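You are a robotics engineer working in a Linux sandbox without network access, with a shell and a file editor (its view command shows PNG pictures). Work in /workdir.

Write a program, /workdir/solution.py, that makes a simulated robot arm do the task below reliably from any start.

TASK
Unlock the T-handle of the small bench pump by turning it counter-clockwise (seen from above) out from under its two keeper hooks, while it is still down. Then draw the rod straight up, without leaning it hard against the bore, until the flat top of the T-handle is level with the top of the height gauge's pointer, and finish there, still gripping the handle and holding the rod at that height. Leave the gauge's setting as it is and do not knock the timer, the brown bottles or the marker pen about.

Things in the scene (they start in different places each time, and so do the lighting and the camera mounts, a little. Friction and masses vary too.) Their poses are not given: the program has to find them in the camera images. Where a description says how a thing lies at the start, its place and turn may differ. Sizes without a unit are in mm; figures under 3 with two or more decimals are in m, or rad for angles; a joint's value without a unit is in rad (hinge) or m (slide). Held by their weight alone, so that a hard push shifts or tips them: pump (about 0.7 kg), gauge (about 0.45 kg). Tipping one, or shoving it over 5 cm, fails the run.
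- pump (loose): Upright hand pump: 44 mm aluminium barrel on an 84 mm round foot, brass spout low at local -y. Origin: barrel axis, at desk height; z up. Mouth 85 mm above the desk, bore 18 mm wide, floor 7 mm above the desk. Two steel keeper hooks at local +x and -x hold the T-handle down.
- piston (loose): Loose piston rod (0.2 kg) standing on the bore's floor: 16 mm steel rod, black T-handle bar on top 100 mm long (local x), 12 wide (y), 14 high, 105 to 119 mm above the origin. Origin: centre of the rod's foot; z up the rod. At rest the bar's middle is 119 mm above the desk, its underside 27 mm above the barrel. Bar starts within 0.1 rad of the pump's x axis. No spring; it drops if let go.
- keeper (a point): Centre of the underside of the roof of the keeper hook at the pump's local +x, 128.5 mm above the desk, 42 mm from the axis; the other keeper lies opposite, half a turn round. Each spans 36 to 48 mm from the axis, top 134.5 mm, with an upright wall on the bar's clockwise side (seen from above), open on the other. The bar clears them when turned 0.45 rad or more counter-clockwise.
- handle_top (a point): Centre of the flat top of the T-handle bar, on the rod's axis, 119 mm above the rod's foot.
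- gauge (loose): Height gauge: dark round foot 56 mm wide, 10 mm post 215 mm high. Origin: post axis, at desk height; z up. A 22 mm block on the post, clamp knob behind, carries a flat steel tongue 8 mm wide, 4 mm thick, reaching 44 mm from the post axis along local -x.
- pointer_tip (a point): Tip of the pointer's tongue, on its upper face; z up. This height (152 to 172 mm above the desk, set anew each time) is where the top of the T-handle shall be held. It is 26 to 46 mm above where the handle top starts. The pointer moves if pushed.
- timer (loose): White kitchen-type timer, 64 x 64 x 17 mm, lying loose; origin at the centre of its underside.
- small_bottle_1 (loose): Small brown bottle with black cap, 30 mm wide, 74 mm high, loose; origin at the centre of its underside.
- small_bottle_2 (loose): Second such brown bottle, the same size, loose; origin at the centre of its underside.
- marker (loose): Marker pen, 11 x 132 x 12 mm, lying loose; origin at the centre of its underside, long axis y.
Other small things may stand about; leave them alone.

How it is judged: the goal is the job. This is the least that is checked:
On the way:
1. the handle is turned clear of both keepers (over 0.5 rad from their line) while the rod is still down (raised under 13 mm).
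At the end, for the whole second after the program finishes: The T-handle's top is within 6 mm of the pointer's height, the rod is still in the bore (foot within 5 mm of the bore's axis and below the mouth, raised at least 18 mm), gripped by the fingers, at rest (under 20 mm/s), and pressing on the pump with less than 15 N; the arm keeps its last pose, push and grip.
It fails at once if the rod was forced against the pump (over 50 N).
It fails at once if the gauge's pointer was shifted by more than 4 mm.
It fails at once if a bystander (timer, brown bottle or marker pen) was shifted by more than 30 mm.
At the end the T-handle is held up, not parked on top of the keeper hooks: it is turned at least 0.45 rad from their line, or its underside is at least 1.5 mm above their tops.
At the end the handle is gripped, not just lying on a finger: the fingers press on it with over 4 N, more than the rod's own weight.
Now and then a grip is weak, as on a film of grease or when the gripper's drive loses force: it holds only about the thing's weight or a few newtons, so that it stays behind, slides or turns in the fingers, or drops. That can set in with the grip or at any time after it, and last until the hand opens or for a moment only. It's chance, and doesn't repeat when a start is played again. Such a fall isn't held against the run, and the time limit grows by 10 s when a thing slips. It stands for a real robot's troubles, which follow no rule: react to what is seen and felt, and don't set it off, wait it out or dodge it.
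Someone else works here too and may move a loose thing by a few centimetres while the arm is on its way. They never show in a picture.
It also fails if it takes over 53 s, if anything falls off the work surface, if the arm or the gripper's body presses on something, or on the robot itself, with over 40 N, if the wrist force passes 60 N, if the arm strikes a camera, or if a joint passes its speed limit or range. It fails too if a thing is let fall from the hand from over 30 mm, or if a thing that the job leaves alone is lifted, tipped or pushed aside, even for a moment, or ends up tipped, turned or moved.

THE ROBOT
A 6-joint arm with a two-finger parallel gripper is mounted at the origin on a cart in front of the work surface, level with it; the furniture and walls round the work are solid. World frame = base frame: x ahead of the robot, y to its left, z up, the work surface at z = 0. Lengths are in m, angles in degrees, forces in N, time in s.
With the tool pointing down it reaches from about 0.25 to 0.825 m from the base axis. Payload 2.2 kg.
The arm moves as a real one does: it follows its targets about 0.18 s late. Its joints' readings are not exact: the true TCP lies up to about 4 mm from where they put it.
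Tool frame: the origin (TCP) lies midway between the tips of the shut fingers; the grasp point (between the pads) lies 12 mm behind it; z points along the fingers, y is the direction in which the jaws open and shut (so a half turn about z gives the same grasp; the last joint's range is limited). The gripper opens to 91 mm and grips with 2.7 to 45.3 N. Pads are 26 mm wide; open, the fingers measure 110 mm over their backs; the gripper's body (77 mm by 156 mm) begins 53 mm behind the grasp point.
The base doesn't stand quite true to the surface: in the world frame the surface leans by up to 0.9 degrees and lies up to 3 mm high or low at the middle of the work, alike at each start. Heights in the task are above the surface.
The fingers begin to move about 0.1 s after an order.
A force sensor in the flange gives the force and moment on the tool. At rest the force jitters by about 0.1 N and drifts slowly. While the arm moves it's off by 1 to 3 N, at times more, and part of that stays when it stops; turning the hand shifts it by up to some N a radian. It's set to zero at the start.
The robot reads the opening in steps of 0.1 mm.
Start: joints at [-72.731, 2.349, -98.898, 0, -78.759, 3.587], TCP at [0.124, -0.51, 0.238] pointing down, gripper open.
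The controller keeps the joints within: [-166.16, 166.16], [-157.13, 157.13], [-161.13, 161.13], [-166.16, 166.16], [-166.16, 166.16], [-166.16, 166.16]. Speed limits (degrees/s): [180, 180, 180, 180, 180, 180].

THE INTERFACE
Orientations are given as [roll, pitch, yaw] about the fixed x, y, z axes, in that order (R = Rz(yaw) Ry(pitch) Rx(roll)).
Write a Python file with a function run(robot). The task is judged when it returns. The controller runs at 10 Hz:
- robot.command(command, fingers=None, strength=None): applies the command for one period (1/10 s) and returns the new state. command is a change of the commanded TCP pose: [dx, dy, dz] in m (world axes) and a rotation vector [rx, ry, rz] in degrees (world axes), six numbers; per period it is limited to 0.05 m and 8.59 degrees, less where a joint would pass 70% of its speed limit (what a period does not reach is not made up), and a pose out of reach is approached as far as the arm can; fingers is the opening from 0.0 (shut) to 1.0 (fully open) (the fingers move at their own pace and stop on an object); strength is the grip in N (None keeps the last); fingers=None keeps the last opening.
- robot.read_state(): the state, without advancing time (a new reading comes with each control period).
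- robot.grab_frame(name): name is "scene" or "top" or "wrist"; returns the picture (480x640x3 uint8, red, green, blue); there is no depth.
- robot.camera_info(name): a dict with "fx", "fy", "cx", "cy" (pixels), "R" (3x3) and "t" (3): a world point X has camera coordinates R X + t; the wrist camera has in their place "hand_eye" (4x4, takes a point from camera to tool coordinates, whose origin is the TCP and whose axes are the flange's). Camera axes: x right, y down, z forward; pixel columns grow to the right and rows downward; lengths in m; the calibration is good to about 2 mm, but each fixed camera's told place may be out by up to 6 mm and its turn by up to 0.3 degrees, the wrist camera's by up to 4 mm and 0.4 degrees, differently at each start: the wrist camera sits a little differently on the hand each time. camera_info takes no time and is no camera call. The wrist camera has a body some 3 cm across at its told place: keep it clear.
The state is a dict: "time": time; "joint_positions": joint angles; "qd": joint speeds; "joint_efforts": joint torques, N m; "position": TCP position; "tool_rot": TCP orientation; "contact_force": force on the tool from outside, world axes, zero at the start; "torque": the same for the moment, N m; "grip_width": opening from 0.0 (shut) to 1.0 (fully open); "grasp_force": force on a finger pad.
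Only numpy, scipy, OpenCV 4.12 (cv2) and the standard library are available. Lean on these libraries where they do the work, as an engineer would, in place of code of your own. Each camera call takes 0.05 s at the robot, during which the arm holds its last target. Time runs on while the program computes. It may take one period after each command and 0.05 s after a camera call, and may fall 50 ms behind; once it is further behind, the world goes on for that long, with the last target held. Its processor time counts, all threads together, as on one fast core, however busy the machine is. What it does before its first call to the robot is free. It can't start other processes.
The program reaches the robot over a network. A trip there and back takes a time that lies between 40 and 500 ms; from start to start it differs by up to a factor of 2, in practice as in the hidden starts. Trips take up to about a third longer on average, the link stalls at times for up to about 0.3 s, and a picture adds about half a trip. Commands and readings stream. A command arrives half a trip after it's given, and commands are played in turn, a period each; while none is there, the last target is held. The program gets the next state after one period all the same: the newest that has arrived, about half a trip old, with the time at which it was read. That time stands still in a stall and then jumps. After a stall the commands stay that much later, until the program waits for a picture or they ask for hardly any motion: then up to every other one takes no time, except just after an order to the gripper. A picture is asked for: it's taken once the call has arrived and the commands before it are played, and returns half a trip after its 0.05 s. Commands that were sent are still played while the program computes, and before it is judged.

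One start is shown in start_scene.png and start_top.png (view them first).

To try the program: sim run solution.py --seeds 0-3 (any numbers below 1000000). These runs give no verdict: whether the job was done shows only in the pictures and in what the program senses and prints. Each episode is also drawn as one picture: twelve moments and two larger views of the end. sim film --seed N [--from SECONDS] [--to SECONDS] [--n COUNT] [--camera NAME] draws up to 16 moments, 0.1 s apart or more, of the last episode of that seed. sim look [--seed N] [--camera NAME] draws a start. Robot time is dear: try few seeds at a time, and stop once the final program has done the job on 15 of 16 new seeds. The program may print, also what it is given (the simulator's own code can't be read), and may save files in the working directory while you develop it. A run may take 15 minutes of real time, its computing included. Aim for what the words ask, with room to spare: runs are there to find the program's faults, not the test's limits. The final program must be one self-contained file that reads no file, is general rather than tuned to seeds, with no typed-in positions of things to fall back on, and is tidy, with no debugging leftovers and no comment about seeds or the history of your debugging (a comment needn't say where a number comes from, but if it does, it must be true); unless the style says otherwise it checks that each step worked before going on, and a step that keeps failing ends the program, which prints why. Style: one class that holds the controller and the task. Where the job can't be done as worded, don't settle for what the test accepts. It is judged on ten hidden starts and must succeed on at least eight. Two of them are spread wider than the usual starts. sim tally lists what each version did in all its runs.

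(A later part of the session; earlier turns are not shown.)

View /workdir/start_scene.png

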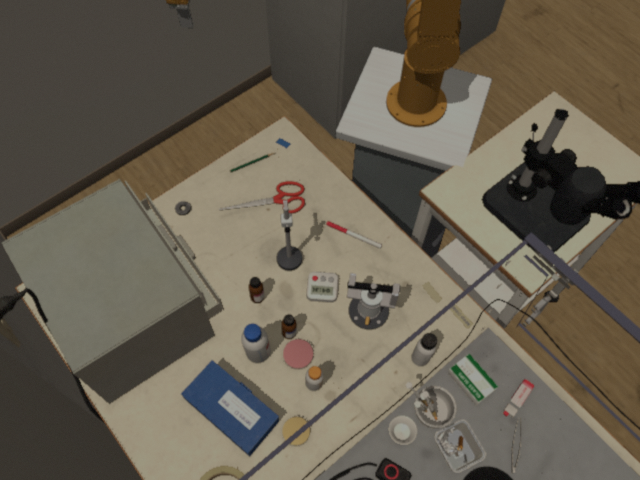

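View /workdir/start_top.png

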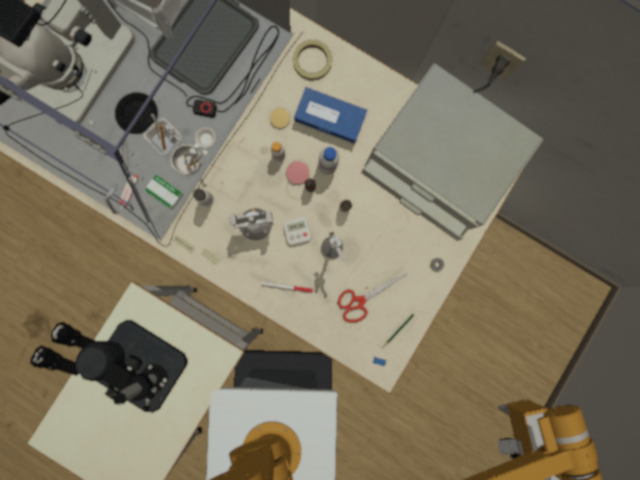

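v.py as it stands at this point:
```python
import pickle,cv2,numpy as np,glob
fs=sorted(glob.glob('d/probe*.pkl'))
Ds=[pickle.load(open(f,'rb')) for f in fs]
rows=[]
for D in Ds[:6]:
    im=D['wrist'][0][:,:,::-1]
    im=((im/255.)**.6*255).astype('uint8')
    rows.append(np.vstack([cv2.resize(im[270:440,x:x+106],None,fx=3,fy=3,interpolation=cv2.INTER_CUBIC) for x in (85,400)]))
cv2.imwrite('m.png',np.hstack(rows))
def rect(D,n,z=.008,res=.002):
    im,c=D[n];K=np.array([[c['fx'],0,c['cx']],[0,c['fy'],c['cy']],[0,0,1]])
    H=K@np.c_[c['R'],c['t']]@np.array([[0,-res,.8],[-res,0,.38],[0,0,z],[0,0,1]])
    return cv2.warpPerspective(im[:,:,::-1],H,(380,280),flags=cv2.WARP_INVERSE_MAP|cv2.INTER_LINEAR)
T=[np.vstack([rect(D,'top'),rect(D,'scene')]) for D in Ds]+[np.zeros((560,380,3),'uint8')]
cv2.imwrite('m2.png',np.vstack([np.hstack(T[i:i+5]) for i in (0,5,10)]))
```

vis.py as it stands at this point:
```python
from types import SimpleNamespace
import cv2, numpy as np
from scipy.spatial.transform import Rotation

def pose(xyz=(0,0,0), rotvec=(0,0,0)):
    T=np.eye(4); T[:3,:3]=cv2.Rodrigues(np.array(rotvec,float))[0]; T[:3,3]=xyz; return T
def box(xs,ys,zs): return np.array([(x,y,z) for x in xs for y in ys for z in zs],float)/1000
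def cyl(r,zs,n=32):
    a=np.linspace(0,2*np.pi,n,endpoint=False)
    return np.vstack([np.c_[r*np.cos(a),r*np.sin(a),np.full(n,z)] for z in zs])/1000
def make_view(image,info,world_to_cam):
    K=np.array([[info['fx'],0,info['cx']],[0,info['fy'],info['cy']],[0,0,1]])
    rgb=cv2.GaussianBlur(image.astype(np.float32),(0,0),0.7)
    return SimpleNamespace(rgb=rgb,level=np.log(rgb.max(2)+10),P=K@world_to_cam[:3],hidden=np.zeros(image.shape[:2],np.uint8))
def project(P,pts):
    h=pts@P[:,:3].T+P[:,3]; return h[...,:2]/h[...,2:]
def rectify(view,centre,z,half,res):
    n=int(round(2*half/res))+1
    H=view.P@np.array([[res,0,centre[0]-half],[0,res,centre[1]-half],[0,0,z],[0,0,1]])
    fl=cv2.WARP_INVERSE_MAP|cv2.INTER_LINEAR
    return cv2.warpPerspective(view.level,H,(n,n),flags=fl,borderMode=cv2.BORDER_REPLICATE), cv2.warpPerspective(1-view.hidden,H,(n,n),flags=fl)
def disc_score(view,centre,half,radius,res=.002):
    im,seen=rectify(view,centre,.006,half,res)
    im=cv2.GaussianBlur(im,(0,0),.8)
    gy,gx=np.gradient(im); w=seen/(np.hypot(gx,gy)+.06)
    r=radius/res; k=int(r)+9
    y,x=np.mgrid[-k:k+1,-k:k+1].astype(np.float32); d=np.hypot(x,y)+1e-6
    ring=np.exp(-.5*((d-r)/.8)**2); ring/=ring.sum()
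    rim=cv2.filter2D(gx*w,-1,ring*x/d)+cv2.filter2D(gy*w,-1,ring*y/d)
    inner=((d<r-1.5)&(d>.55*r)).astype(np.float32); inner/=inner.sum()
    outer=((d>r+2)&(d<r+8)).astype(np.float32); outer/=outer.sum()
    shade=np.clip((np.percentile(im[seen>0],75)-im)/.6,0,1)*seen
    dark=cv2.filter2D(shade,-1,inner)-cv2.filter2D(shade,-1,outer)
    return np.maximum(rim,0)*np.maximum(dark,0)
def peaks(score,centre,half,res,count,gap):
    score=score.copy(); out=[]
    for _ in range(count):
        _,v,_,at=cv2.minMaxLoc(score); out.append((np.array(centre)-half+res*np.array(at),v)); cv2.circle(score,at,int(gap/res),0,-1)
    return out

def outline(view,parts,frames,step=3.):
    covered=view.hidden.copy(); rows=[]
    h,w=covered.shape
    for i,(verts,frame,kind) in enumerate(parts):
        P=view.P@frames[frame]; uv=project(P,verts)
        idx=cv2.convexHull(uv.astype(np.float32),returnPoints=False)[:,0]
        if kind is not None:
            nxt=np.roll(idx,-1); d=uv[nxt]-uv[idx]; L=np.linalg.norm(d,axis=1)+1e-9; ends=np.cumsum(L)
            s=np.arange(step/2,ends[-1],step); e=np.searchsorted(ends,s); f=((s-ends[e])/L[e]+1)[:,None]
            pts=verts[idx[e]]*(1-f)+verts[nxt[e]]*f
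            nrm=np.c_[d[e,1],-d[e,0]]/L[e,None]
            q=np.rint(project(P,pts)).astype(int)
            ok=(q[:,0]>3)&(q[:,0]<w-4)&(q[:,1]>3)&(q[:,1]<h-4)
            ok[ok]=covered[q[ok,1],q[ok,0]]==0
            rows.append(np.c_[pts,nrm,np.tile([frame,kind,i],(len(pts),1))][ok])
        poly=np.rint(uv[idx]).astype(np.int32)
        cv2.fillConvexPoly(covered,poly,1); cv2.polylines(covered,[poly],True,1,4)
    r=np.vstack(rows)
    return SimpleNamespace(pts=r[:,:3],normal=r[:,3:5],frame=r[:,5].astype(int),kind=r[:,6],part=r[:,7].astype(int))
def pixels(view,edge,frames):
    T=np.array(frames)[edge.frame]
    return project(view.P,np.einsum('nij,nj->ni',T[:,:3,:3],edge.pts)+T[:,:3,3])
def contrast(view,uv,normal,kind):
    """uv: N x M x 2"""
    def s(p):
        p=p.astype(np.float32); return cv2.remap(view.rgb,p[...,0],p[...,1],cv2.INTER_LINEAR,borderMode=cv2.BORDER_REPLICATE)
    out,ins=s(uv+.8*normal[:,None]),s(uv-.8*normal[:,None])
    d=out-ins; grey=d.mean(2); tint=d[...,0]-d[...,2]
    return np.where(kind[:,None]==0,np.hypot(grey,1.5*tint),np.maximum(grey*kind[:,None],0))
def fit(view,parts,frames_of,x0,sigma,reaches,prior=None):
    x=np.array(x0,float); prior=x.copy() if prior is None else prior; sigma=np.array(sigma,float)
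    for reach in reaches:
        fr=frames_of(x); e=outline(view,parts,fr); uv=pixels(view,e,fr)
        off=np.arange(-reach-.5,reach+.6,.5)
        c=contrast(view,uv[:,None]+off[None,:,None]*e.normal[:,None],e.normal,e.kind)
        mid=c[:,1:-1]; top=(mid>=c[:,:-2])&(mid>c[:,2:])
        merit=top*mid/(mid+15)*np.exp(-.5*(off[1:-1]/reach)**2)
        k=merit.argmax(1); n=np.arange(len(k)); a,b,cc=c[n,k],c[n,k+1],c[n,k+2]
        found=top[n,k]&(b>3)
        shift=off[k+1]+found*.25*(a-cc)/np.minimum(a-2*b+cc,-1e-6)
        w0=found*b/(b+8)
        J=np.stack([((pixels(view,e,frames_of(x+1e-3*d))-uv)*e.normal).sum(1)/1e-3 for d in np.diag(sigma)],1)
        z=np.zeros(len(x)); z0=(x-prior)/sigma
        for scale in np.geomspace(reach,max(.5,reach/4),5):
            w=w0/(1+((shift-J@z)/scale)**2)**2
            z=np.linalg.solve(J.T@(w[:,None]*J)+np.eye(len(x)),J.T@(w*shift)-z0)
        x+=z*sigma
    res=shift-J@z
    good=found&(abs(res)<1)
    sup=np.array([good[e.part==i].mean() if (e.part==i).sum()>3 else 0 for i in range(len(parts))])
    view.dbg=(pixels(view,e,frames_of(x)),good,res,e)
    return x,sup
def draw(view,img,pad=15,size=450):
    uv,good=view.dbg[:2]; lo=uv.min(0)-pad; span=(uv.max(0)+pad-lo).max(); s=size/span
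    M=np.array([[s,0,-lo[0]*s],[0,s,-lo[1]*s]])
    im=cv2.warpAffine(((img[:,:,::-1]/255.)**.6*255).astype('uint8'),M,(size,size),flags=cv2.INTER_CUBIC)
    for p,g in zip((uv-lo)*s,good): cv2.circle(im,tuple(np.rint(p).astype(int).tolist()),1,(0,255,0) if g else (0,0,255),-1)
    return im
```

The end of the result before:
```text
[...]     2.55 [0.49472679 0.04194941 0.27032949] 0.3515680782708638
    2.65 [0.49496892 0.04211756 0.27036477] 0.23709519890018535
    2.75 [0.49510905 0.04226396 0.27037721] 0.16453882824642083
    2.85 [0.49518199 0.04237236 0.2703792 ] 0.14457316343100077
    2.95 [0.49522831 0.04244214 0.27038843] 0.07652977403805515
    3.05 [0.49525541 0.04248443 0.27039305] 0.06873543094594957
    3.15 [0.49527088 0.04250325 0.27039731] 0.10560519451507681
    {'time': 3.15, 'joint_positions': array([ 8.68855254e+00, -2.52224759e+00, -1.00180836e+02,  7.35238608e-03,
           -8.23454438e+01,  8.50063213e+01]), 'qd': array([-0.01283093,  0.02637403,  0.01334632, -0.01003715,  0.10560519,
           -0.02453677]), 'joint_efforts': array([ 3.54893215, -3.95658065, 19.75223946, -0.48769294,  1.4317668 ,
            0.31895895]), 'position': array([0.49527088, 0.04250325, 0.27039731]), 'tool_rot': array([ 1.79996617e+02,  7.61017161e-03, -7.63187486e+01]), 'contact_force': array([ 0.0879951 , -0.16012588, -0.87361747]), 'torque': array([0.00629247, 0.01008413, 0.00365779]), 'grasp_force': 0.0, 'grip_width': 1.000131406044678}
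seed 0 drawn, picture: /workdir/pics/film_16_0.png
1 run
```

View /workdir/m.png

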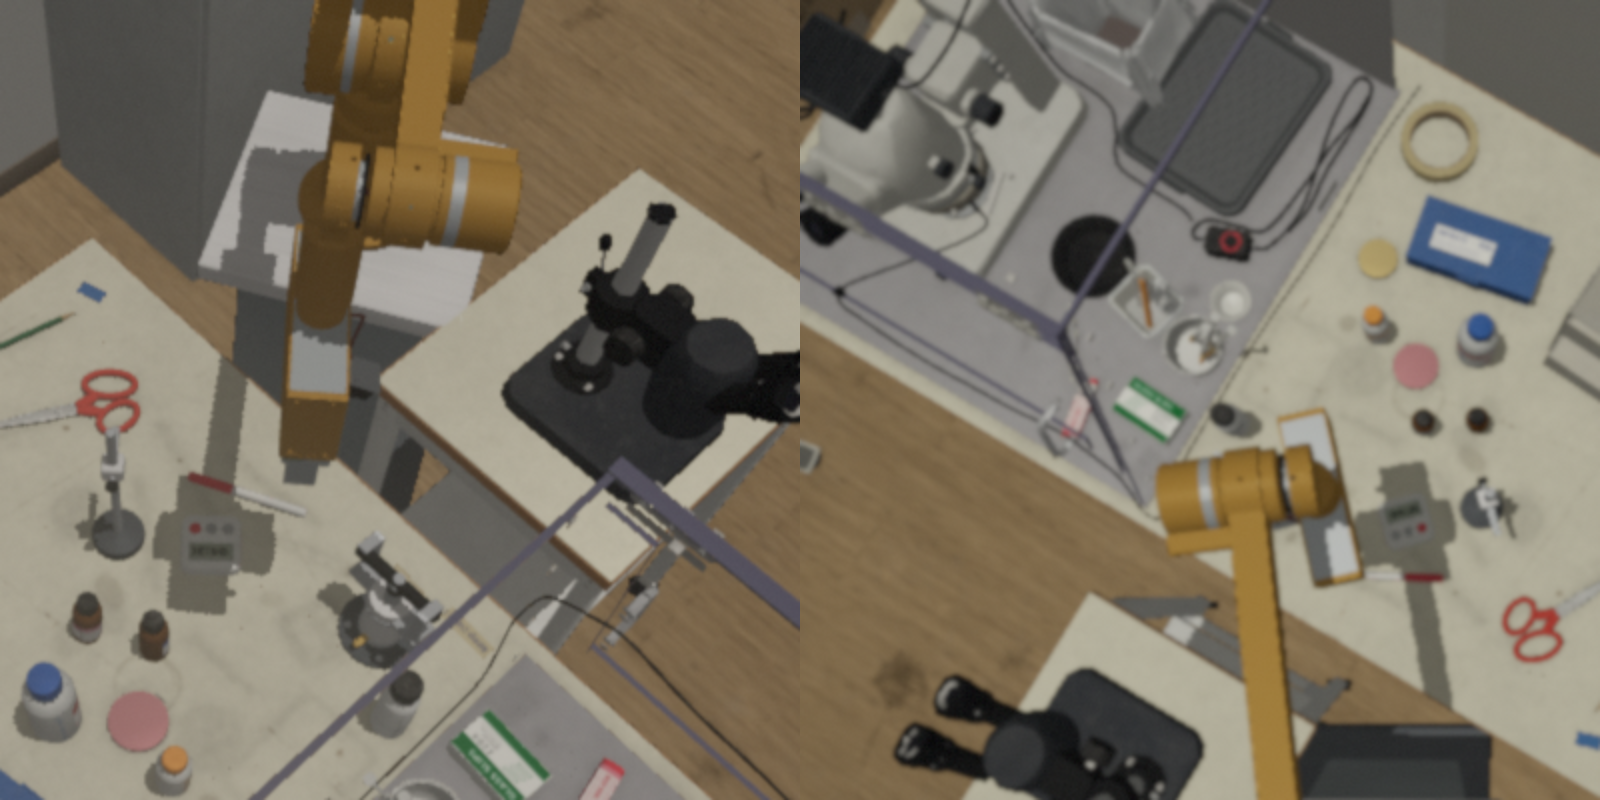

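```bash
cd /workdir; cat > v.py <<'E'
import pickle,cv2,numpy as np
np.set_printoptions(precision=3,suppress=True)
D=pickle.load(open('d/p3.pkl','rb'))
def ray(n,u,v):
    c=D[n][1]; return -c['R'].T@c['t'], c['R'].T@np.array([(u-c['cx'])/c['fx'],(v-c['cy'])/c['fy'],1])
def tri(a,b):
    o1,d1=ray('scene',*a);o2,d2=ray('top',*b)
    s=np.linalg.lstsq(np.c_[d1,-d2],o2-o1,rcond=None)[0]; return (o1+s[0]*d1+o2+s[1]*d2)/2, np.linalg.norm(o1+s[0]*d1-o2-s[1]*d2)
S=lambda u,v:(240+u/2,v/2); T=lambda u,v:((u-800)/2,v/2)
print('motor end',tri(S(512,208),T(1165,498)),'axis',tri(S(325,195),T(1318,484)))
print('corner',tri(S(618,465),T(1062,338)))
def pl(n,u,v,z=0):
    o,d=ray(n,u,v);return o+d*(z-o[2])/d[2]
print('rail',pl('top',*T(1265,5),.54),pl('scene',*S(255,797),.54))
print('front',pl('top',*T(802,183),.54),pl('scene',*S(797,610),.54))
for z in (0,.1,.2,.3,.4): print('post end',z,pl('top',*T(1128,475),z),pl('scene',*S(570,515),z),pl('scene',*S(660,560),z))
print('hood foot',pl('top',*T(1142,502)),pl('top',*T(1398,92)))
E
python3 v.py; sim film --seed 0 --from 4 --to 4.8 --n 1 --camera scene
```

```text
motor end (array([0.484, 0.147, 0.584]), np.float64(0.0052308983626285725)) axis (array([0.496, 0.031, 0.57 ]), np.float64(0.00484230410768099))
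corner (array([0.618, 0.246, 0.539]), np.float64(0.007427891467839202))
rail [0.904 0.081 0.54 ] [0.876 0.099 0.54 ]
front [0.747 0.459 0.54 ] [0.68  0.358 0.54 ]
post end 0 [0.565 0.326 0.   ] [0.339 0.324 0.   ] [0.363 0.421 0.   ]
post end 0.1 [0.554 0.3   0.1  ] [0.398 0.306 0.1  ] [0.42  0.395 0.1  ]
post end 0.2 [0.543 0.274 0.2  ] [0.458 0.288 0.2  ] [0.478 0.369 0.2  ]
post end 0.3 [0.532 0.247 0.3  ] [0.517 0.27  0.3  ] [0.535 0.343 0.3  ]
post end 0.4 [0.521 0.221 0.4  ] [0.577 0.253 0.4  ] [0.592 0.317 0.4  ]
hood foot [0.53  0.307 0.   ] [ 1.081 -0.019  0.   ]
picture: /workdir/pics/part_0_0.png
```

```bash
cd /workdir; cat > solution.py <<'E'
"""Unlock the pump's T-handle and hold it level with the height gauge's pointer.

The fixed cameras find the pump and the gauge roughly. The wrist camera then
measures them by fitting simple solid models to the edges in its pictures.
Lengths are in m and angles in rad, except where a name or comment says otherwise.
"""
from types import SimpleNamespace

import cv2
import numpy as np
from scipy.spatial.transform import Rotation

# The things
PUMP_FOOT_RADIUS = 0.042
GAUGE_FOOT_RADIUS = 0.028
HANDLE_TOP = 0.126              # above the desk, with the rod down
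BAR_WIDTH = 0.012
POINTER_RANGE = (0.152, 0.172)

# The robot
PERIOD = 0.1
FULL_OPENING = 0.091
SEARCH_CENTRE = (0.56, 0.0)     # the square of desk in front of the arm that is searched
SEARCH_HALF = 0.33
SEARCH_REACH = (0.35, 0.80)

# The plan
TRAVEL_HEIGHT = 0.265           # the fingertips pass over the gauge's post
HOVER = 0.040                   # fingertips above the handle for the close look
GRIP_DEPTH = 0.0105             # fingertips below the handle's top, short of the wider rod
APPROACH_OPENING = 0.042
GRIP_FORCE = 18.0
TURN = 0.78                     # the bar's final angle from the keepers' line
MIN_TURN = 0.60
MAX_SLIP = 0.002
ATTEMPTS = 5

# How a part's outline looks: darker or brighter than its surroundings, either, or not used
DARK, BRIGHT, ANY, UNUSED = 1, -1, 0, None


class PumpTask:
    """Controller and task. A step that fails raises RuntimeError with the reason."""

    def __init__(self, robot):
        self.robot = robot
        self.state = robot.read_state()
        self.target = self.tool_pose()
        self.wrist = robot.camera_info("wrist")
        self.hand_eye = np.array(self.wrist["hand_eye"])
        self.pump = None        # x, y, z, keepers' yaw, two tilts, rod's dx, dy, bar's yaw
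        self.hand_yaw = None    # the hand's yaw minus the bar's: a multiple of pi
        self.gripping = False

    # ---------------------------------------------------------------- geometry

    @staticmethod
    def pose(xyz=(0, 0, 0), rotvec=(0, 0, 0)):
        matrix = np.eye(4)
        matrix[:3, :3] = cv2.Rodrigues(np.array(rotvec, float))[0]
        matrix[:3, 3] = xyz
        return matrix

    @staticmethod
    def heading(angle):
        return np.array([np.cos(angle), np.sin(angle)])

    @staticmethod
    def wrap(angle, period=2 * np.pi):
        return (angle + period / 2) % period - period / 2

    @staticmethod
    def box(xs, ys, zs):
        """Corners of a box given in mm."""
        return np.array([(x, y, z) for x in xs for y in ys for z in zs]) / 1000

    @staticmethod
    def cylinder(radius, zs):
        """Rim points of an upright cylinder given in mm."""
        angles = np.linspace(0, 2 * np.pi, 40, endpoint=False)
        return np.array([(radius * np.cos(a), radius * np.sin(a), z)
                         for a in angles for z in zs]) / 1000

    @staticmethod
    def project(projection, points):
        scaled = points @ projection[:, :3].T + projection[:, 3]
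        return scaled[..., :2] / scaled[..., 2:]

    # ------------------------------------------------------------------ motion

    def tool_pose(self):
        turn = Rotation.from_euler("xyz", self.state["tool_rot"], degrees=True)
        return self.pose(self.state["position"], turn.as_rotvec())

    def yaw(self):
        return np.arctan2(self.target[1, 0], self.target[0, 0])

    def opening(self):
        return self.state["grip_width"] * FULL_OPENING

    def hold(self, periods=1, **gripper):
        for _ in range(periods):
            self.state = self.robot.command(np.zeros(6), **gripper)

    def move(self, position, yaw, speed=0.35, spin=1.3, max_force=30.0, needs_grip=False):
        """Go straight to a tool-down pose and come to rest; back off from a contact."""
        goal = self.pose(position, (0, 0, yaw)) @ self.pose(rotvec=(np.pi, 0, 0))
        swing = self.wrap(yaw - self.yaw())
        shift = goal[:3, 3] - self.target[:3, 3]
        turn = Rotation.from_matrix(goal[:3, :3] @ self.target[:3, :3].T).as_rotvec()
        duration = np.pi / 2 * max(np.linalg.norm(shift) / speed, abs(swing) / spin)
        count = max(4, int(np.ceil(duration / PERIOD)))
        shares = np.diff((1 - np.cos(np.linspace(0, np.pi, count + 1))) / 2)
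        rest_force = np.array(self.state["contact_force"])
        for i, share in enumerate(shares):
            self.step(share * shift, share * turn)
            if np.linalg.norm(self.state["contact_force"] - rest_force) > max_force:
                for back in shares[i::-1][:5]:
                    self.step(-back * shift, -back * turn)
                self.settle()
                raise RuntimeError("the hand met an unexpected force")
            if needs_grip and not self.bar_between_pads():
                self.settle()
                raise RuntimeError("the handle slipped out of the fingers")
        self.settle()

    def step(self, shift, turn):
        self.state = self.robot.command(np.r_[shift, np.degrees(turn)])
        self.target[:3, :3] = self.pose(rotvec=turn)[:3, :3] @ self.target[:3, :3]
        self.target[:3, 3] += shift

    def settle(self):
        self.hold(3)
        for _ in range(20):
            self.hold()
            lag = np.linalg.norm(self.state["position"] - self.target[:3, 3])
            if lag < 0.003 and np.abs(self.state["qd"]).max() < 0.6:
                return
        self.target = self.tool_pose()
        raise RuntimeError("the arm did not reach its target")

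    def open_fingers(self):
        self.gripping = False
        for _ in range(25):
            self.hold(fingers=APPROACH_OPENING / FULL_OPENING)
            if abs(self.opening() - APPROACH_OPENING) < 0.002:
                return
        raise RuntimeError("the fingers did not open")

    def bar_between_pads(self):
        return abs(self.opening() - BAR_WIDTH) < 0.0025

    def check_grip(self):
        if not self.bar_between_pads():
            raise RuntimeError(f"the fingers are {self.opening() * 1000:.1f} mm apart, not on the bar")
        if self.state["grasp_force"] < GRIP_FORCE / 2:
            raise RuntimeError(f"the grip is weak ({self.state['grasp_force']:.1f} N)")

    # ---------------------------------------------------------------- pictures

    @staticmethod
    def make_view(image, info, to_camera):
        """A picture with its projection. In `level`, only dark and colourless things are low."""
        intrinsics = np.array([[info["fx"], 0, info["cx"]], [0, info["fy"], info["cy"]], [0, 0, 1]])
        rgb = cv2.GaussianBlur(image.astype(np.float32), (0, 0), 0.7)
        red, green, blue = cv2.split(rgb)
        high, low = cv2.max(cv2.max(red, green), blue), cv2.min(cv2.min(red, green), blue)
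        return SimpleNamespace(rgb=rgb, level=np.log(2 * high - low + 10),
                               projection=intrinsics @ to_camera[:3],
                               hidden=np.zeros(image.shape[:2], np.uint8))

    def fixed_view(self, name):
        info = self.robot.camera_info(name)
        return self.make_view(self.robot.grab_frame(name), info, np.c_[info["R"], info["t"]])

    def wrist_view(self):
        """A wrist picture, taken at rest, with the hand masked out."""
        image = self.robot.grab_frame("wrist")
        self.state = self.robot.read_state()
        tool = self.tool_pose()
        view = self.make_view(image, self.wrist, np.linalg.inv(tool @ self.hand_eye))
        view.tool = tool
        inner = self.opening() * 500
        hand = [self.box((-80, 5), (-120, 120), (-66,))]
        for side in (1, -1):
            hand.append(np.vstack([self.box((-13, 13), (side * inner, side * (inner + 10)), (0,)),
                                   self.box((-13, 13), (side * inner, side * (inner + 24)), (-60,))]))
        for corners in hand:
            pixels = self.project(view.projection @ tool, corners)
            cv2.fillConvexPoly(view.hidden, cv2.convexHull(np.rint(pixels).astype(np.int32)), 1)
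        view.hidden = cv2.dilate(view.hidden, np.ones((5, 5), np.uint8))
        return view

    def rectify(self, view, centre, z, half, cell, yaw=0.0):
        """A square of the level plane at height z, seen from above, and where it is visible."""
        size = int(round(2 * half / cell)) + 1
        grid = np.array([[cell, 0, -half], [0, cell, -half], [0, 0, 0], [0, 0, 1]])
        warp = view.projection @ self.pose((*centre, z), (0, 0, yaw)) @ grid
        flags = cv2.WARP_INVERSE_MAP | cv2.INTER_LINEAR
        return (cv2.warpPerspective(view.level, warp, (size, size), flags=flags,
                                    borderMode=cv2.BORDER_REPLICATE),
                cv2.warpPerspective(1 - view.hidden, warp, (size, size), flags=flags))

    def foot_score(self, view, centre, half, radius, cell):
        """Map of how much each spot of the desk looks like a dark disc on a bright ground."""
        level, seen = self.rectify(view, centre, 0.006, half, cell)
        level = cv2.GaussianBlur(level, (0, 0), 0.8)
        slope_y, slope_x = np.gradient(level)
        weight = seen / (np.hypot(slope_x, slope_y) + 0.06)
        r = radius / cell
        y, x = np.mgrid[-int(r) - 9:int(r) + 10, -int(r) - 9:int(r) + 10].astype(np.float32)
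        distance = np.hypot(x, y) + 1e-6
        ring = np.exp(-0.5 * ((distance - r) / 0.8) ** 2)
        ring /= ring.sum() * distance
        rim = cv2.filter2D(slope_x * weight, -1, ring * x) + cv2.filter2D(slope_y * weight, -1, ring * y)
        inside = (distance > 0.55 * r) & (distance < r - 1.5)
        around = (distance > r + 2) & (distance < r + 8)
        shade = np.clip((np.percentile(level, 75) - level) / 0.7, 0, 1) * seen
        darker = cv2.filter2D(shade, -1, inside / inside.sum() - around / around.sum())
        return np.maximum(rim, 0) * np.maximum(darker, 0)

    @staticmethod
    def peaks(score, centre, half, cell, count):
        """The best spots of a score map, at least 5 cm apart."""
        score, spots = score.copy(), []
        for _ in range(count):
            at = cv2.minMaxLoc(score)[3]
            spots.append(np.array(centre) - half + cell * np.array(at))
            cv2.circle(score, at, int(0.05 / cell), 0, -1)
        return spots

    # ----------------------------------------------------------- model fitting

    def outline(self, view, parts, frames):
        """Sample the visible outlines of convex parts (corners, frame index, look), front first."""
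        covered = view.hidden.copy()
        limit = np.array(covered.shape[::-1]) - 4
        rows = []
        for number, (corners, frame, look) in enumerate(parts):
            projection = view.projection @ frames[frame]
            pixels = self.project(projection, corners)
            start = cv2.convexHull(pixels.astype(np.float32), returnPoints=False)[:, 0]
            if look is not UNUSED:
                end = np.roll(start, -1)
                sides = pixels[end] - pixels[start]
                lengths = np.linalg.norm(sides, axis=1) + 1e-9
                totals = np.cumsum(lengths)
                along = np.arange(1, totals[-1], 2.0)
                side = np.searchsorted(totals, along)
                left = ((totals[side] - along) / lengths[side])[:, None]
                points = corners[start[side]] * left + corners[end[side]] * (1 - left)
                normals = np.c_[sides[side, 1], -sides[side, 0]] / lengths[side, None]
                at = np.rint(self.project(projection, points)).astype(int)
                keep = np.all((at > 3) & (at < limit), axis=1)
                keep[keep] = covered[at[keep, 1], at[keep, 0]] == 0
                rows.append(np.c_[points, normals, np.tile([frame, look, number], (len(at), 1))][keep])
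            polygon = np.rint(pixels[start]).astype(np.int32)
            cv2.fillConvexPoly(covered, polygon, 1)
            cv2.polylines(covered, [polygon], True, 1, 2)
        rows = np.vstack(rows)
        if len(rows) < 20:
            raise RuntimeError("the thing is out of the wrist camera's view")
        return SimpleNamespace(points=rows[:, :3], normals=rows[:, 3:5], frame=rows[:, 5].astype(int),
                               look=rows[:, 6], part=rows[:, 7].astype(int))

    def edge_pixels(self, view, edge, frames):
        poses = np.array(frames)[edge.frame]
        points = np.einsum("nij,nj->ni", poses[:, :3, :3], edge.points) + poses[:, :3, 3]
        return self.project(view.projection, points)

    @staticmethod
    def sample(image, pixels):
        return cv2.remap(image, pixels.astype(np.float32), None, cv2.INTER_LINEAR,
                         borderMode=cv2.BORDER_REPLICATE)

    def contrast(self, view, pixels, normals, look):
        """Strength of the edge across each pixel, counting only the expected kind."""
        change = self.sample(view.rgb, pixels + 0.8 * normals) - self.sample(view.rgb, pixels - 0.8 * normals)
        grey = change.sum(axis=2) / 3
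        tint = change[..., 0] - change[..., 2]
        return np.where(look == ANY, np.hypot(grey, 1.5 * tint), np.maximum(grey * look, 0))

    def fit(self, view, parts, frames_of, guess, sigma, reaches):
        """Pull a model onto the picture's edges, looking `reaches` pixels far in turn.

        Returns the parameters and, for each part, the share of its outline that lies on an edge.
        """
        guess, sigma = np.array(guess, float), np.array(sigma, float)
        params = guess.copy()
        for reach in reaches:
            frames = frames_of(params)
            edge = self.outline(view, parts, frames)
            pixels = self.edge_pixels(view, edge, frames)
            offsets = np.arange(-reach - 0.5, reach + 0.6, 0.5)
            normals = edge.normals[:, None]
            profile = self.contrast(view, pixels[:, None] + offsets[:, None] * normals, normals,
                                    edge.look[:, None])
            middle = profile[:, 1:-1]
            crest = (middle >= profile[:, :-2]) & (middle > profile[:, 2:]) & (middle > 3)
            best = np.argmax(crest * middle / (middle + 15) * np.exp(-0.5 * (offsets[1:-1] / reach) ** 2), 1)
            rows = np.arange(len(best))
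            before, peak, after = (profile[rows, best + i] for i in range(3))
            found = crest[rows, best]
            gap = offsets[best + 1] + found * 0.25 * (before - after) / np.minimum(before - 2 * peak + after, -1e-6)
            jacobian = np.stack([((self.edge_pixels(view, edge, frames_of(params + 1e-3 * change)) - pixels)
                                  * edge.normals).sum(axis=1) / 1e-3 for change in np.diag(sigma)], axis=1)
            update = np.zeros(len(params))
            for scale in np.geomspace(reach, max(0.6, reach / 4), 5):
                weight = found * peak / (peak + 8) / (1 + ((gap - jacobian @ update) / scale) ** 2) ** 2
                update = np.linalg.solve(jacobian.T @ (weight[:, None] * jacobian) + np.eye(len(params)),
                                         jacobian.T @ (weight * gap) - (params - guess) / sigma)
            params += update * sigma
        on_edge = found & (np.abs(gap - jacobian @ update) < 1)
        counts = np.bincount(edge.part, minlength=len(parts))
        return params, np.bincount(edge.part, on_edge, len(parts)) / np.maximum(counts, 8)

    # -------------------------------------------------------------- perception

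    def calibrate_wrist_camera(self):
        """Correct the told hand-eye pose with the pads of the wide-open fingers."""
        view = self.make_view(self.robot.grab_frame("wrist"), self.wrist, np.linalg.inv(self.hand_eye))
        view.hidden[385:] = 1
        pads = [(self.box((-11.75, 11.75), (45.75 * side, 48.8 * side), (-40, -0.5)), 0, DARK)
                for side in (1, -1)]

        def frames_of(error):
            return [self.pose(error[:3], error[3:])]

        error, support = self.fit(view, pads, frames_of, np.zeros(6), [0.003] * 6, (16, 12, 8, 4, 2, 2))
        if support.min() < 0.6:
            raise RuntimeError("the finger pads are not where the wrist camera should see them")
        self.hand_eye = np.linalg.inv(frames_of(error)[0]) @ self.hand_eye

    def survey(self):
        """Likely spots of the pump and of the gauge from the fixed cameras, best first."""
        cell = 0.002
        views = [self.fixed_view(name) for name in ("top", "scene")]
        slack = cv2.getStructuringElement(cv2.MORPH_ELLIPSE, (9, 9))
        axis = np.linspace(-SEARCH_HALF, SEARCH_HALF, int(round(2 * SEARCH_HALF / cell)) + 1)
        reach = np.hypot(SEARCH_CENTRE[0] + axis[None], SEARCH_CENTRE[1] + axis[:, None])
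        reachable = (reach > SEARCH_REACH[0]) & (reach < SEARCH_REACH[1])
        spots = []
        for radius in (PUMP_FOOT_RADIUS, GAUGE_FOOT_RADIUS + 0.001):
            top, scene = (cv2.dilate(self.foot_score(view, SEARCH_CENTRE, SEARCH_HALF, radius, cell), slack)
                          for view in views)
            score = cv2.GaussianBlur(np.sqrt(top * scene), (0, 0), 2) * reachable
            spots.append(self.peaks(score, SEARCH_CENTRE, SEARCH_HALF, cell, 2))
        return spots

    def gauge_frames(self, gauge):
        """Frames of the stand and of the slider, from x, y, z, two tilts, yaw and pointer height."""
        stand = self.pose(gauge[:3], (gauge[3], gauge[4], 0))
        return [stand, stand @ self.pose((0, 0, gauge[6]), (0, 0, gauge[5]))]

    def guess_slider(self, view, stand):
        """The most likely yaws and heights of the slider, by its black knob and its tongue's edges."""
        yaws, heights = np.meshgrid(np.radians(np.arange(0, 360, 3.0)),
                                    np.arange(POINTER_RANGE[0] - 0.002, POINTER_RANGE[1] + 0.003, 0.002))
        yaws, heights = yaws.ravel(), heights.ravel()

        def pixels(points):
            x, y, z = points.T
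            cos, sin = np.cos(yaws)[:, None], np.sin(yaws)[:, None]
            placed = np.stack([cos * x - sin * y, sin * x + cos * y, z + heights[:, None]], axis=2)
            return self.project(view.projection @ stand, placed)

        score = -self.sample(view.level, pixels(self.box((19, 21, 23), (-3.5, 0, 3.5), (-2,)))).mean(axis=1)
        for xs, ys, outward in ((range(-42, -16, 4), (4,), (0, 1, 0)), (range(-42, -16, 4), (-4,), (0, -1, 0)),
                                ((-44,), (-2, 0, 2), (-1, 0, 0))):
            points = self.box(xs, ys, (0,))
            at = pixels(points)
            normals = pixels(points + np.array(outward) / 1000) - at
            normals /= np.linalg.norm(normals, axis=2, keepdims=True)
            strength = np.max([self.contrast(view, at + k * normals, normals, ANY) for k in (-1, 0, 1)], axis=0)
            score += (strength / (strength + 15)).mean(axis=1)
        guesses = []
        for _ in range(3):
            best = np.argmax(score)
            guesses.append((yaws[best], heights[best]))
            score[(np.abs(self.wrap(yaws - yaws[best])) < 0.15) & (np.abs(heights - heights[best]) < 0.005)] = -np.inf
        return guesses

    def fit_gauge(self, view, spot):
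        """The gauge's place and its pointer's height above the desk, or None for a poor height."""
        half, cell = 0.09, 0.0015
        foot = (self.cylinder(28, (0, 9)), 0, DARK)
        stand_parts = [(self.cylinder(5, (215,)), 0, ANY), (self.cylinder(5, (182, 215)), 0, ANY),
                       (self.cylinder(14, (142, 180)), 0, UNUSED), (self.cylinder(5, (9, 150)), 0, ANY), foot]
        sigma = [0.004, 0.004, 0.004, 0.008, 0.008, 0.2, 0.01]
        score = self.foot_score(view, spot, half, GAUGE_FOOT_RADIUS, cell)
        fits = [self.fit(view, stand_parts, self.gauge_frames, [*xy, 0, 0, 0, 0, 0], sigma, (12, 8, 5, 3, 2))
                for xy in self.peaks(score, spot, half, cell, 2)]
        stand, support = max(fits, key=lambda fit: fit[1].sum())
        if support[-1] < 0.5:
            raise RuntimeError("the wrist camera does not see the gauge")

        parts = [(self.cylinder(5, (215,)), 0, ANY), (self.cylinder(5, (182, 215)), 0, ANY),
                 (self.cylinder(5, (7, 35)), 1, UNUSED),
                 (self.cylinder(5.5, (18, 25))[:, ::-1] - (0, 0, 0.002), 1, DARK),
                 (self.box((-11, 11), (-11, 11), (-11, 7)), 1, UNUSED),
                 (self.box((-44, -11), (-4, 4), (0,)), 1, ANY),
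                 (self.box((-44, -11), (-4, 4), (-4, 0)), 1, ANY),
                 (self.cylinder(5, (9, 150)), 0, ANY), foot]
        fits = [self.fit(view, parts, self.gauge_frames, [*stand[:5], *slider], sigma, (4, 3, 2, 2))
                for slider in self.guess_slider(view, self.gauge_frames(stand)[0])]
        gauge, support = max(fits, key=lambda fit: fit[1].sum())
        plausible = POINTER_RANGE[0] - 0.003 < gauge[6] < POINTER_RANGE[1] + 0.003
        clear = min(support[0], support[-1]) > 0.5 and support[3] + support[5] > 1.1
        return gauge[:2], gauge[6] if plausible and clear else None

    def guess_bar(self, view, spot):
        """Centre and yaw of the likeliest black bar with a brighter hub and brighter flanks."""
        half, cell = 0.11, 0.001
        best = (-np.inf, None, None)
        for yaw in np.radians(np.arange(0, 180, 5.0)):
            level, seen = self.rectify(view, spot, HANDLE_TOP, half, cell, yaw)
            arm, flank, hub = (cv2.blur(level, size) for size in ((21, 7), (21, 3), (7, 7)))
            arms = [np.roll(arm, dx, axis=1) for dx in (-20, 20)]
            steps = [np.roll(flank, (dy, dx), axis=(0, 1)) - black
                     for dx, black in zip((-20, 20), arms) for dy in (-10, 10)]
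            steps = np.minimum(steps, 0.8)
            score = steps.mean(axis=0) + steps.min(axis=0) + np.minimum(hub - np.maximum(*arms), 0.8)
            score[cv2.erode(seen, np.ones((5, 45), np.uint8), borderValue=0) == 0] = -np.inf
            _, value, _, at = cv2.minMaxLoc(score)
            if value > best[0]:
                along, across = cell * np.array(at) - half
                best = (value, spot + along * self.heading(yaw) + across * self.heading(yaw + np.pi / 2), yaw)
        if best[0] < 0.5:
            raise RuntimeError("the wrist camera does not see the handle")
        return best[1:]

    def pump_frames(self, pump):
        """Frames of the pump and of the handle, both with their origin at the handle's top."""
        return [self.pose(pump[:3], (pump[4], pump[5], 0)) @ self.pose((0, 0, -HANDLE_TOP), (0, 0, pump[3])),
                self.pose(pump[:3] + (pump[6], pump[7], 0), (0, 0, pump[8]))]

    def handle_parts(self, frame):
        bar = np.vstack([self.box((-50, 50), (-6, 6), (-13, -1)), self.box((-49, 49), (-5, 5), (-14, 0))])
        return [(self.cylinder(6, (0,)), frame, ANY), (bar, frame, DARK)]

    def fit_pump(self, view, guess):
        """Fit the pump and its handle; returns the parameters and the support of keepers, hub, bar, foot."""
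        roof = np.vstack([self.box((36, 48), (-16, 9), (129.5, 133.5)), self.box((37, 47), (-15, 8), (128.5, 134.5))])
        wall = self.box((36, 48), (-16, -10), (72, 130))
        opposite = (-1, -1, 1)
        parts = [(roof, 0, ANY), (roof * opposite, 0, ANY), *self.handle_parts(1),
                 (wall, 0, UNUSED), (wall * opposite, 0, UNUSED),
                 (self.box((-50, 50), (-16, 16), (70, 80)), 0, UNUSED), (self.cylinder(23, (5, 85)), 0, UNUSED),
                 (self.cylinder(42, (0, 6)), 0, DARK)]
        sigma = [0.004, 0.004, 0.005, 0.1, 0.01, 0.01, 0.001, 0.001, 0.1]
        pump, support = self.fit(view, parts, self.pump_frames, guess, sigma, (8, 6, 4, 3, 2, 2))
        return pump, support[[0, 1, 2, 3, -1]]

    def look_at_pump(self, spot):
        """Measure the pump from where the hand is; returns the centre of the handle's top."""
        view = self.wrist_view()
        centre, bar_yaw = self.guess_bar(view, spot)
        keeper_yaws, z = [bar_yaw], HANDLE_TOP
        if self.pump is not None:
            bar_yaw = self.pump[8] + self.wrap(bar_yaw - self.pump[8], np.pi)
            keeper_yaws, z = [bar_yaw, self.pump[3]], self.pump[2]
        fits = [self.fit_pump(view, [*centre, z, yaw, 0, 0, 0, 0, bar_yaw]) for yaw in keeper_yaws]
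        pump, support = max(fits, key=lambda fit: fit[1].sum())
        if support[2] + support[3] < 1.0 or support[:2].max() < 0.35:
            raise RuntimeError("the pump does not match its picture")
        self.pump = pump
        return self.pump_frames(pump)[1][:3, 3]

    def handle_in_hand(self, view, depth):
        """The handle top's x, y, z and yaw in the tool frame, from a guess of its depth in the fingers."""
        def frames_of(handle):
            return [view.tool @ self.pose(handle[:3], (0, 0, handle[3])) @ self.pose(rotvec=(np.pi, 0, 0))]

        fits = [self.fit(view, self.handle_parts(0), frames_of, [0, 0, -depth + slip, 0],
                         [0.002, 0.002, 0.005, 0.05], (8, 5, 3, 2)) for slip in (0, 0.006)]
        handle, support = max(fits, key=lambda fit: fit[1].sum())
        if support.min() < 0.35:
            raise RuntimeError("the handle is not seen between the fingers")
        return handle

    # -------------------------------------------------------------------- task

    def measure_pointer(self, spots):
        """Look at the gauge obliquely from either side until two heights agree."""
        spot, heights = spots[0], []
        for side, swing in ((1, 0.5), (-1, 0.5), (-1, 0.9), (1, 0.1), (-1, 0.2), (1, 0.7)):
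            yaw = np.arctan2(spot[1], spot[0]) + 0.25 + side * swing
            offset = 0.05 * self.heading(yaw) + 0.095 * self.heading(yaw - side * np.pi / 2)
            self.move((*(spot - offset), TRAVEL_HEIGHT), yaw)
            try:
                spot, height = self.fit_gauge(self.wrist_view(), spot)
            except RuntimeError as trouble:
                print(f"gauge: {trouble}")
                spot, spots = self.survey()[1][0], spots
                continue
            if height is not None:
                agreeing = [other for other in heights if abs(other - height) < 0.002]
                if agreeing:
                    return float(np.mean(agreeing + [height]))
                heights.append(height)
        raise RuntimeError("the pointer's height could not be measured")

    def find_handle(self, spots):
        """Find the handle from travel height and choose the grasp that suits the last joint."""
        for spot in spots:
            self.move((*spot, TRAVEL_HEIGHT), np.arctan2(spot[1], spot[0]) - 1.3)
            try:
                top = self.look_at_pump(spot)
            except RuntimeError as trouble:
                print(f"pump: {trouble}")
                continue
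            midway = self.pump[3] + TURN / 2 - np.arctan2(top[1], top[0])
            self.hand_yaw = self.wrap(midway + 0.3, np.pi) - 0.3 - midway
            self.move((*top[:2], TRAVEL_HEIGHT), self.pump[8] + self.hand_yaw)
            return
        raise RuntimeError("the pump was not found")

    def grasp(self):
        """Line up over the handle, go down round the bar and close the fingers."""
        top = self.pump_frames(self.pump)[1][:3, 3]
        for _ in range(4):
            self.move(top + (0, 0, HOVER), self.pump[8] + self.hand_yaw, speed=0.15, max_force=20)
            top = self.look_at_pump(top[:2])
            off_line = np.linalg.norm(top[:2] - self.state["position"][:2])
            if off_line < 0.005 and abs(self.wrap(self.pump[8] + self.hand_yaw - self.yaw())) < 0.1:
                break
        else:
            raise RuntimeError("the hand could not be lined up with the handle")
        yaw = self.pump[8] + self.hand_yaw
        self.move(top - (0, 0, GRIP_DEPTH), yaw, speed=0.08, max_force=10)

        seen = self.look_at_pump(top[:2])
        error = seen[:2] - self.state["position"][:2]
        if np.linalg.norm(error) > 0.005:
            raise RuntimeError("the handle is no longer between the fingers")
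        if np.linalg.norm(error) > 0.0007:
            self.move(self.target[:3, 3] + (*error, 0), yaw, max_force=10)

        self.gripping = True
        for _ in range(20):
            before = self.opening()
            self.hold(fingers=0.0, strength=GRIP_FORCE)
            if self.opening() < 0.02 and abs(self.opening() - before) < 0.0002:
                break
        self.hold(2)
        self.check_grip()
        self.floor_z = self.state["position"][2]

    def unlock(self):
        """Turn the bar clear of the keepers with the rod down; returns the handle's pose in the hand."""
        if self.yaw_from_keepers() < MIN_TURN + 0.08:
            self.move(self.target[:3, 3], self.pump[3] + TURN + self.hand_yaw, spin=0.7, max_force=20,
                      needs_grip=True)
        view = self.wrist_view()
        self.check_grip()
        handle = self.handle_in_hand(view, GRIP_DEPTH)
        self.pump[8] = self.pump[3] + self.yaw_from_keepers() - handle[3]
        pump, support = self.fit_pump(view, self.pump)
        if support[:2].max() < 0.3 or pump[8] - pump[3] < MIN_TURN:
            raise RuntimeError("the bar is not seen clear of the keepers")
        return handle

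    def yaw_from_keepers(self):
        return self.wrap(self.yaw() - self.hand_yaw - self.pump[3])

    def lift(self, rise, gripped):
        """Draw the rod up by `rise` and check that it stays put in the fingers."""
        rest_force = np.array(self.state["contact_force"])
        self.move(self.target[:3, 3] + (0, 0, rise), self.yaw(), speed=0.035, max_force=12, needs_grip=True)
        short = self.floor_z + rise - self.state["position"][2]
        self.move(self.target[:3, 3] + (0, 0, short), self.yaw(), max_force=12, needs_grip=True)
        handle = self.handle_in_hand(self.wrist_view(), -gripped[2])
        slip = handle[2] - gripped[2]
        if abs(slip) > MAX_SLIP:
            raise RuntimeError(f"the handle slid {slip * 1000:.1f} mm in the fingers")
        self.hold()
        self.check_grip()
        load = np.linalg.norm(self.state["contact_force"] - rest_force)
        if load > 7:
            raise RuntimeError(f"the rod drags on the pump ({load:.1f} N)")
        return HANDLE_TOP + self.state["position"][2] - self.floor_z - slip

    def let_go(self):
        """Set the rod down if it is still held, open the fingers and rise clear of the handle."""
        x, y, z = self.target[:3, 3]
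        if self.gripping and self.bar_between_pads() and z > self.pump[2] - GRIP_DEPTH + 0.004:
            try:
                # Fingers that lose the bar snap shut, so pause above where its top comes to rest.
                self.move((x, y, min(z, self.pump[2] + 0.003)), self.yaw(), speed=0.05, max_force=10,
                          needs_grip=True)
                depth = -self.handle_in_hand(self.wrist_view(), GRIP_DEPTH)[2]
                if depth > 0.003 and self.bar_between_pads():
                    self.move((x, y, self.pump[2] - depth + 0.002), self.yaw(), speed=0.02, max_force=8,
                              needs_grip=True)
            except RuntimeError as trouble:
                print(f"setting down: {trouble}")
        self.open_fingers()
        self.move((x, y, max(z, self.pump[2] + HOVER)), self.yaw(), speed=0.12)

    def run(self):
        self.calibrate_wrist_camera()
        pump_spots, gauge_spots = self.survey()
        pointer = self.measure_pointer(gauge_spots)
        self.open_fingers()
        self.find_handle(pump_spots)
        for attempt in range(1, ATTEMPTS + 1):
            try:
                self.grasp()
                gripped = self.unlock()
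                height = self.lift(pointer - HANDLE_TOP, gripped)
            except RuntimeError as trouble:
                print(f"attempt {attempt}: {trouble}")
                self.let_go()
                continue
            print(f"holding the handle's top at {height * 1000:.1f} mm; the pointer is at {pointer * 1000:.1f} mm")
            return
        raise RuntimeError(f"{ATTEMPTS} attempts to draw the rod failed")


def run(robot):
    try:
        PumpTask(robot).run()
    except RuntimeError as trouble:
        print(f"stopped: {trouble}")
E
cat > tail.py <<'E'

import pickle as _pk
np.set_printoptions(precision=2,suppress=True,linewidth=220)
class _Rec:
    def __init__(s,r): s.r=r; s.log=[]; s.frames=[]
    def command(s,c,**k): st=s.r.command(c,**k); s.log.append((np.array(c),k,st)); return st
    def read_state(s): return s.r.read_state()
    def camera_info(s,n): return s.r.camera_info(n)
    def grab_frame(s,n):
        im=s.r.grab_frame(n); s.frames.append((n,im,s.r.read_state(),s.r.camera_info(n))); return im
class Dev(PumpTask):
    calls=[]
    def t(s): return '%5.1f'%s.state['time']
    def fit_gauge(s,v,spot):
        s.calls.append(('gauge',len(s.robot.frames)-1,np.array(spot)))
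        r=super().fit_gauge(v,spot); print(s.t(),'gauge',r[0]*1000,r[1] and round(r[1]*1000,2)); return r
    def look_at_pump(s,spot):
        s.calls.append(('pump',len(s.robot.frames),np.array(spot),None if s.pump is None else s.pump.copy()))
        r=super().look_at_pump(spot); print(s.t(),'pump',r*1000,'yaw',np.degrees(s.pump[[3,8]]),'tcp',s.state['position']*1000); return r
    def handle_in_hand(s,v,d):
        s.calls.append(('hand',len(s.robot.frames)-1,d,s.pump.copy()))
        r=super().handle_in_hand(v,d); print(s.t(),'inhand',r[:3]*1000,round(np.degrees(r[3]),1),'F',s.state['contact_force'],'grip %.1f N %.1f mm'%(s.state['grasp_force'],s.opening()*1000)); return r
def run(robot):
    rec=_Rec(robot); d=Dev(rec)
    try: d.run()
    except RuntimeError as e: print('stopped:',e)
    finally:
        f='d/run_%d.pkl'%int(abs(robot.camera_info('top')['t'][0])*1e7); print(f)
        _pk.dump((rec.frames,rec.log,d.calls,d.hand_eye),open(f,'wb'))
E
cat solution.py tail.py > dev.py; sim run dev.py --seeds 0-1
```

```text
seed 0: ran (45.56 s, 0.92 s of it while the program computed)
  peaks (forces smoothed over 0.04 s; joint_speed as a share of its limit): {'wrist_N': 2.32, 'joint_speed': 0.4}
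  printed:
      3.8 gauge [ 523.64 -126.61] 153.27
      5.9 gauge [ 522.81 -124.31] 152.91
      9.1 pump [536.84 161.39 125.64] yaw [58.04 61.42] tcp [536.31 157.28 265.91]
     14.2 pump [537.09 159.92 126.08] yaw [57.87 61.72] tcp [536.95 161.15 166.58]
     15.8 pump [536.63 158.76 124.18] yaw [57.55 61.78] tcp [537.14 159.79 116.51]
    attempt 1: the fingers are 14.7 mm apart, not on the bar
     20.2 pump [537.66 159.62 126.13] yaw [58.01 61.71] tcp [536.74 158.3  165.01]
     21.9 pump [536.99 158.9  124.07] yaw [57.44 61.78] tcp [538.06 158.47 116.62]
    attempt 2: the fingers are 14.6 mm apart, not on the bar
     26.3 pump [537.65 159.73 126.19] yaw [57.85 61.77] tcp [536.66 159.81 164.87]
     28.1 pump [537.02 158.91 124.1 ] yaw [58.14 61.85] tcp [537.98 158.76 116.65]
    attempt 3: the fingers are 14.6 mm apart, not on the bar
     32.9 pump [537.7  159.6  126.19] yaw [57.91 61.85] tcp [536.78 159.53 164.9 ]
     34.5 pump [536.99 158.89 123.96] yaw [57.87 61.85] tcp [537.91 158.98 116.66]
    attempt 4: the fingers are 14.6 mm apart, not on the bar
     38.9 pump [537.66 159.73 126.22] yaw [57.94 61.84] tcp [536.9  159.09 164.8 ]
     40.6 pump [537.03 158.9  124.13] yaw [57.88 61.85] tcp [537.96 158.91 116.71]
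    attempt 5: the fingers are 14.6 mm apart, not on the bar
    stopped: 5 attempts to draw the rod failed
    d/run_616984.pkl
seed 1: ran (45.55 s, 0.78 s of it while the program computed)
  peaks (forces smoothed over 0.04 s; joint_speed as a share of its limit): {'wrist_N': 2.26, 'joint_speed': 0.35}
  printed:
      4.6 gauge [539.85  90.02] 167.67
      6.8 gauge [537.98  91.02] 168.36
     10.1 pump [542.49 -70.46 126.37] yaw [122.21 121.43] tcp [544.24 -70.42 265.86]
     13.4 pump [542.23 -70.76 127.23] yaw [122.32 121.25] tcp [542.63 -71.05 167.34]
     15.2 pump [541.71 -69.58 124.5 ] yaw [122.93 121.52] tcp [542.38 -71.   117.66]
    attempt 1: the fingers are 14.7 mm apart, not on the bar
     19.8 pump [542.6  -70.68 127.3 ] yaw [122.71 121.24] tcp [541.84 -69.89 165.52]
     21.5 pump [542.15 -69.48 125.03] yaw [120.82 121.51] tcp [542.75 -71.   117.75]
    attempt 2: the fingers are 14.7 mm apart, not on the bar
     26.1 pump [542.7  -70.56 127.42] yaw [121.42 121.28] tcp [542.29 -69.45 166.02]
     27.8 pump [542.25 -69.38 125.08] yaw [121.3  121.44] tcp [542.85 -71.12 117.91]
    attempt 3: the fingers are 14.7 mm apart, not on the bar
     32.4 pump [542.34 -70.44 127.2 ] yaw [122.3  121.36] tcp [542.43 -69.1  166.11]
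     34.1 pump [541.85 -69.25 124.89] yaw [121.03 121.53] tcp [542.49 -70.73 117.65]
    attempt 4: the fingers are 14.7 mm apart, not on the bar
     38.8 pump [542.68 -70.6  127.29] yaw [121.42 121.32] tcp [541.99 -69.41 165.9 ]
     40.5 pump [542.21 -69.35 124.88] yaw [121.21 121.51] tcp [542.81 -71.07 117.72]
    attempt 5: the fingers are 14.7 mm apart, not on the bar
    stopped: 5 attempts to draw the rod failed
    d/run_681018.pkl
seed 0 drawn, picture: /workdir/pics/film_18_0.png
seed 1 drawn, picture: /workdir/pics/film_18_1.png
2 run
```

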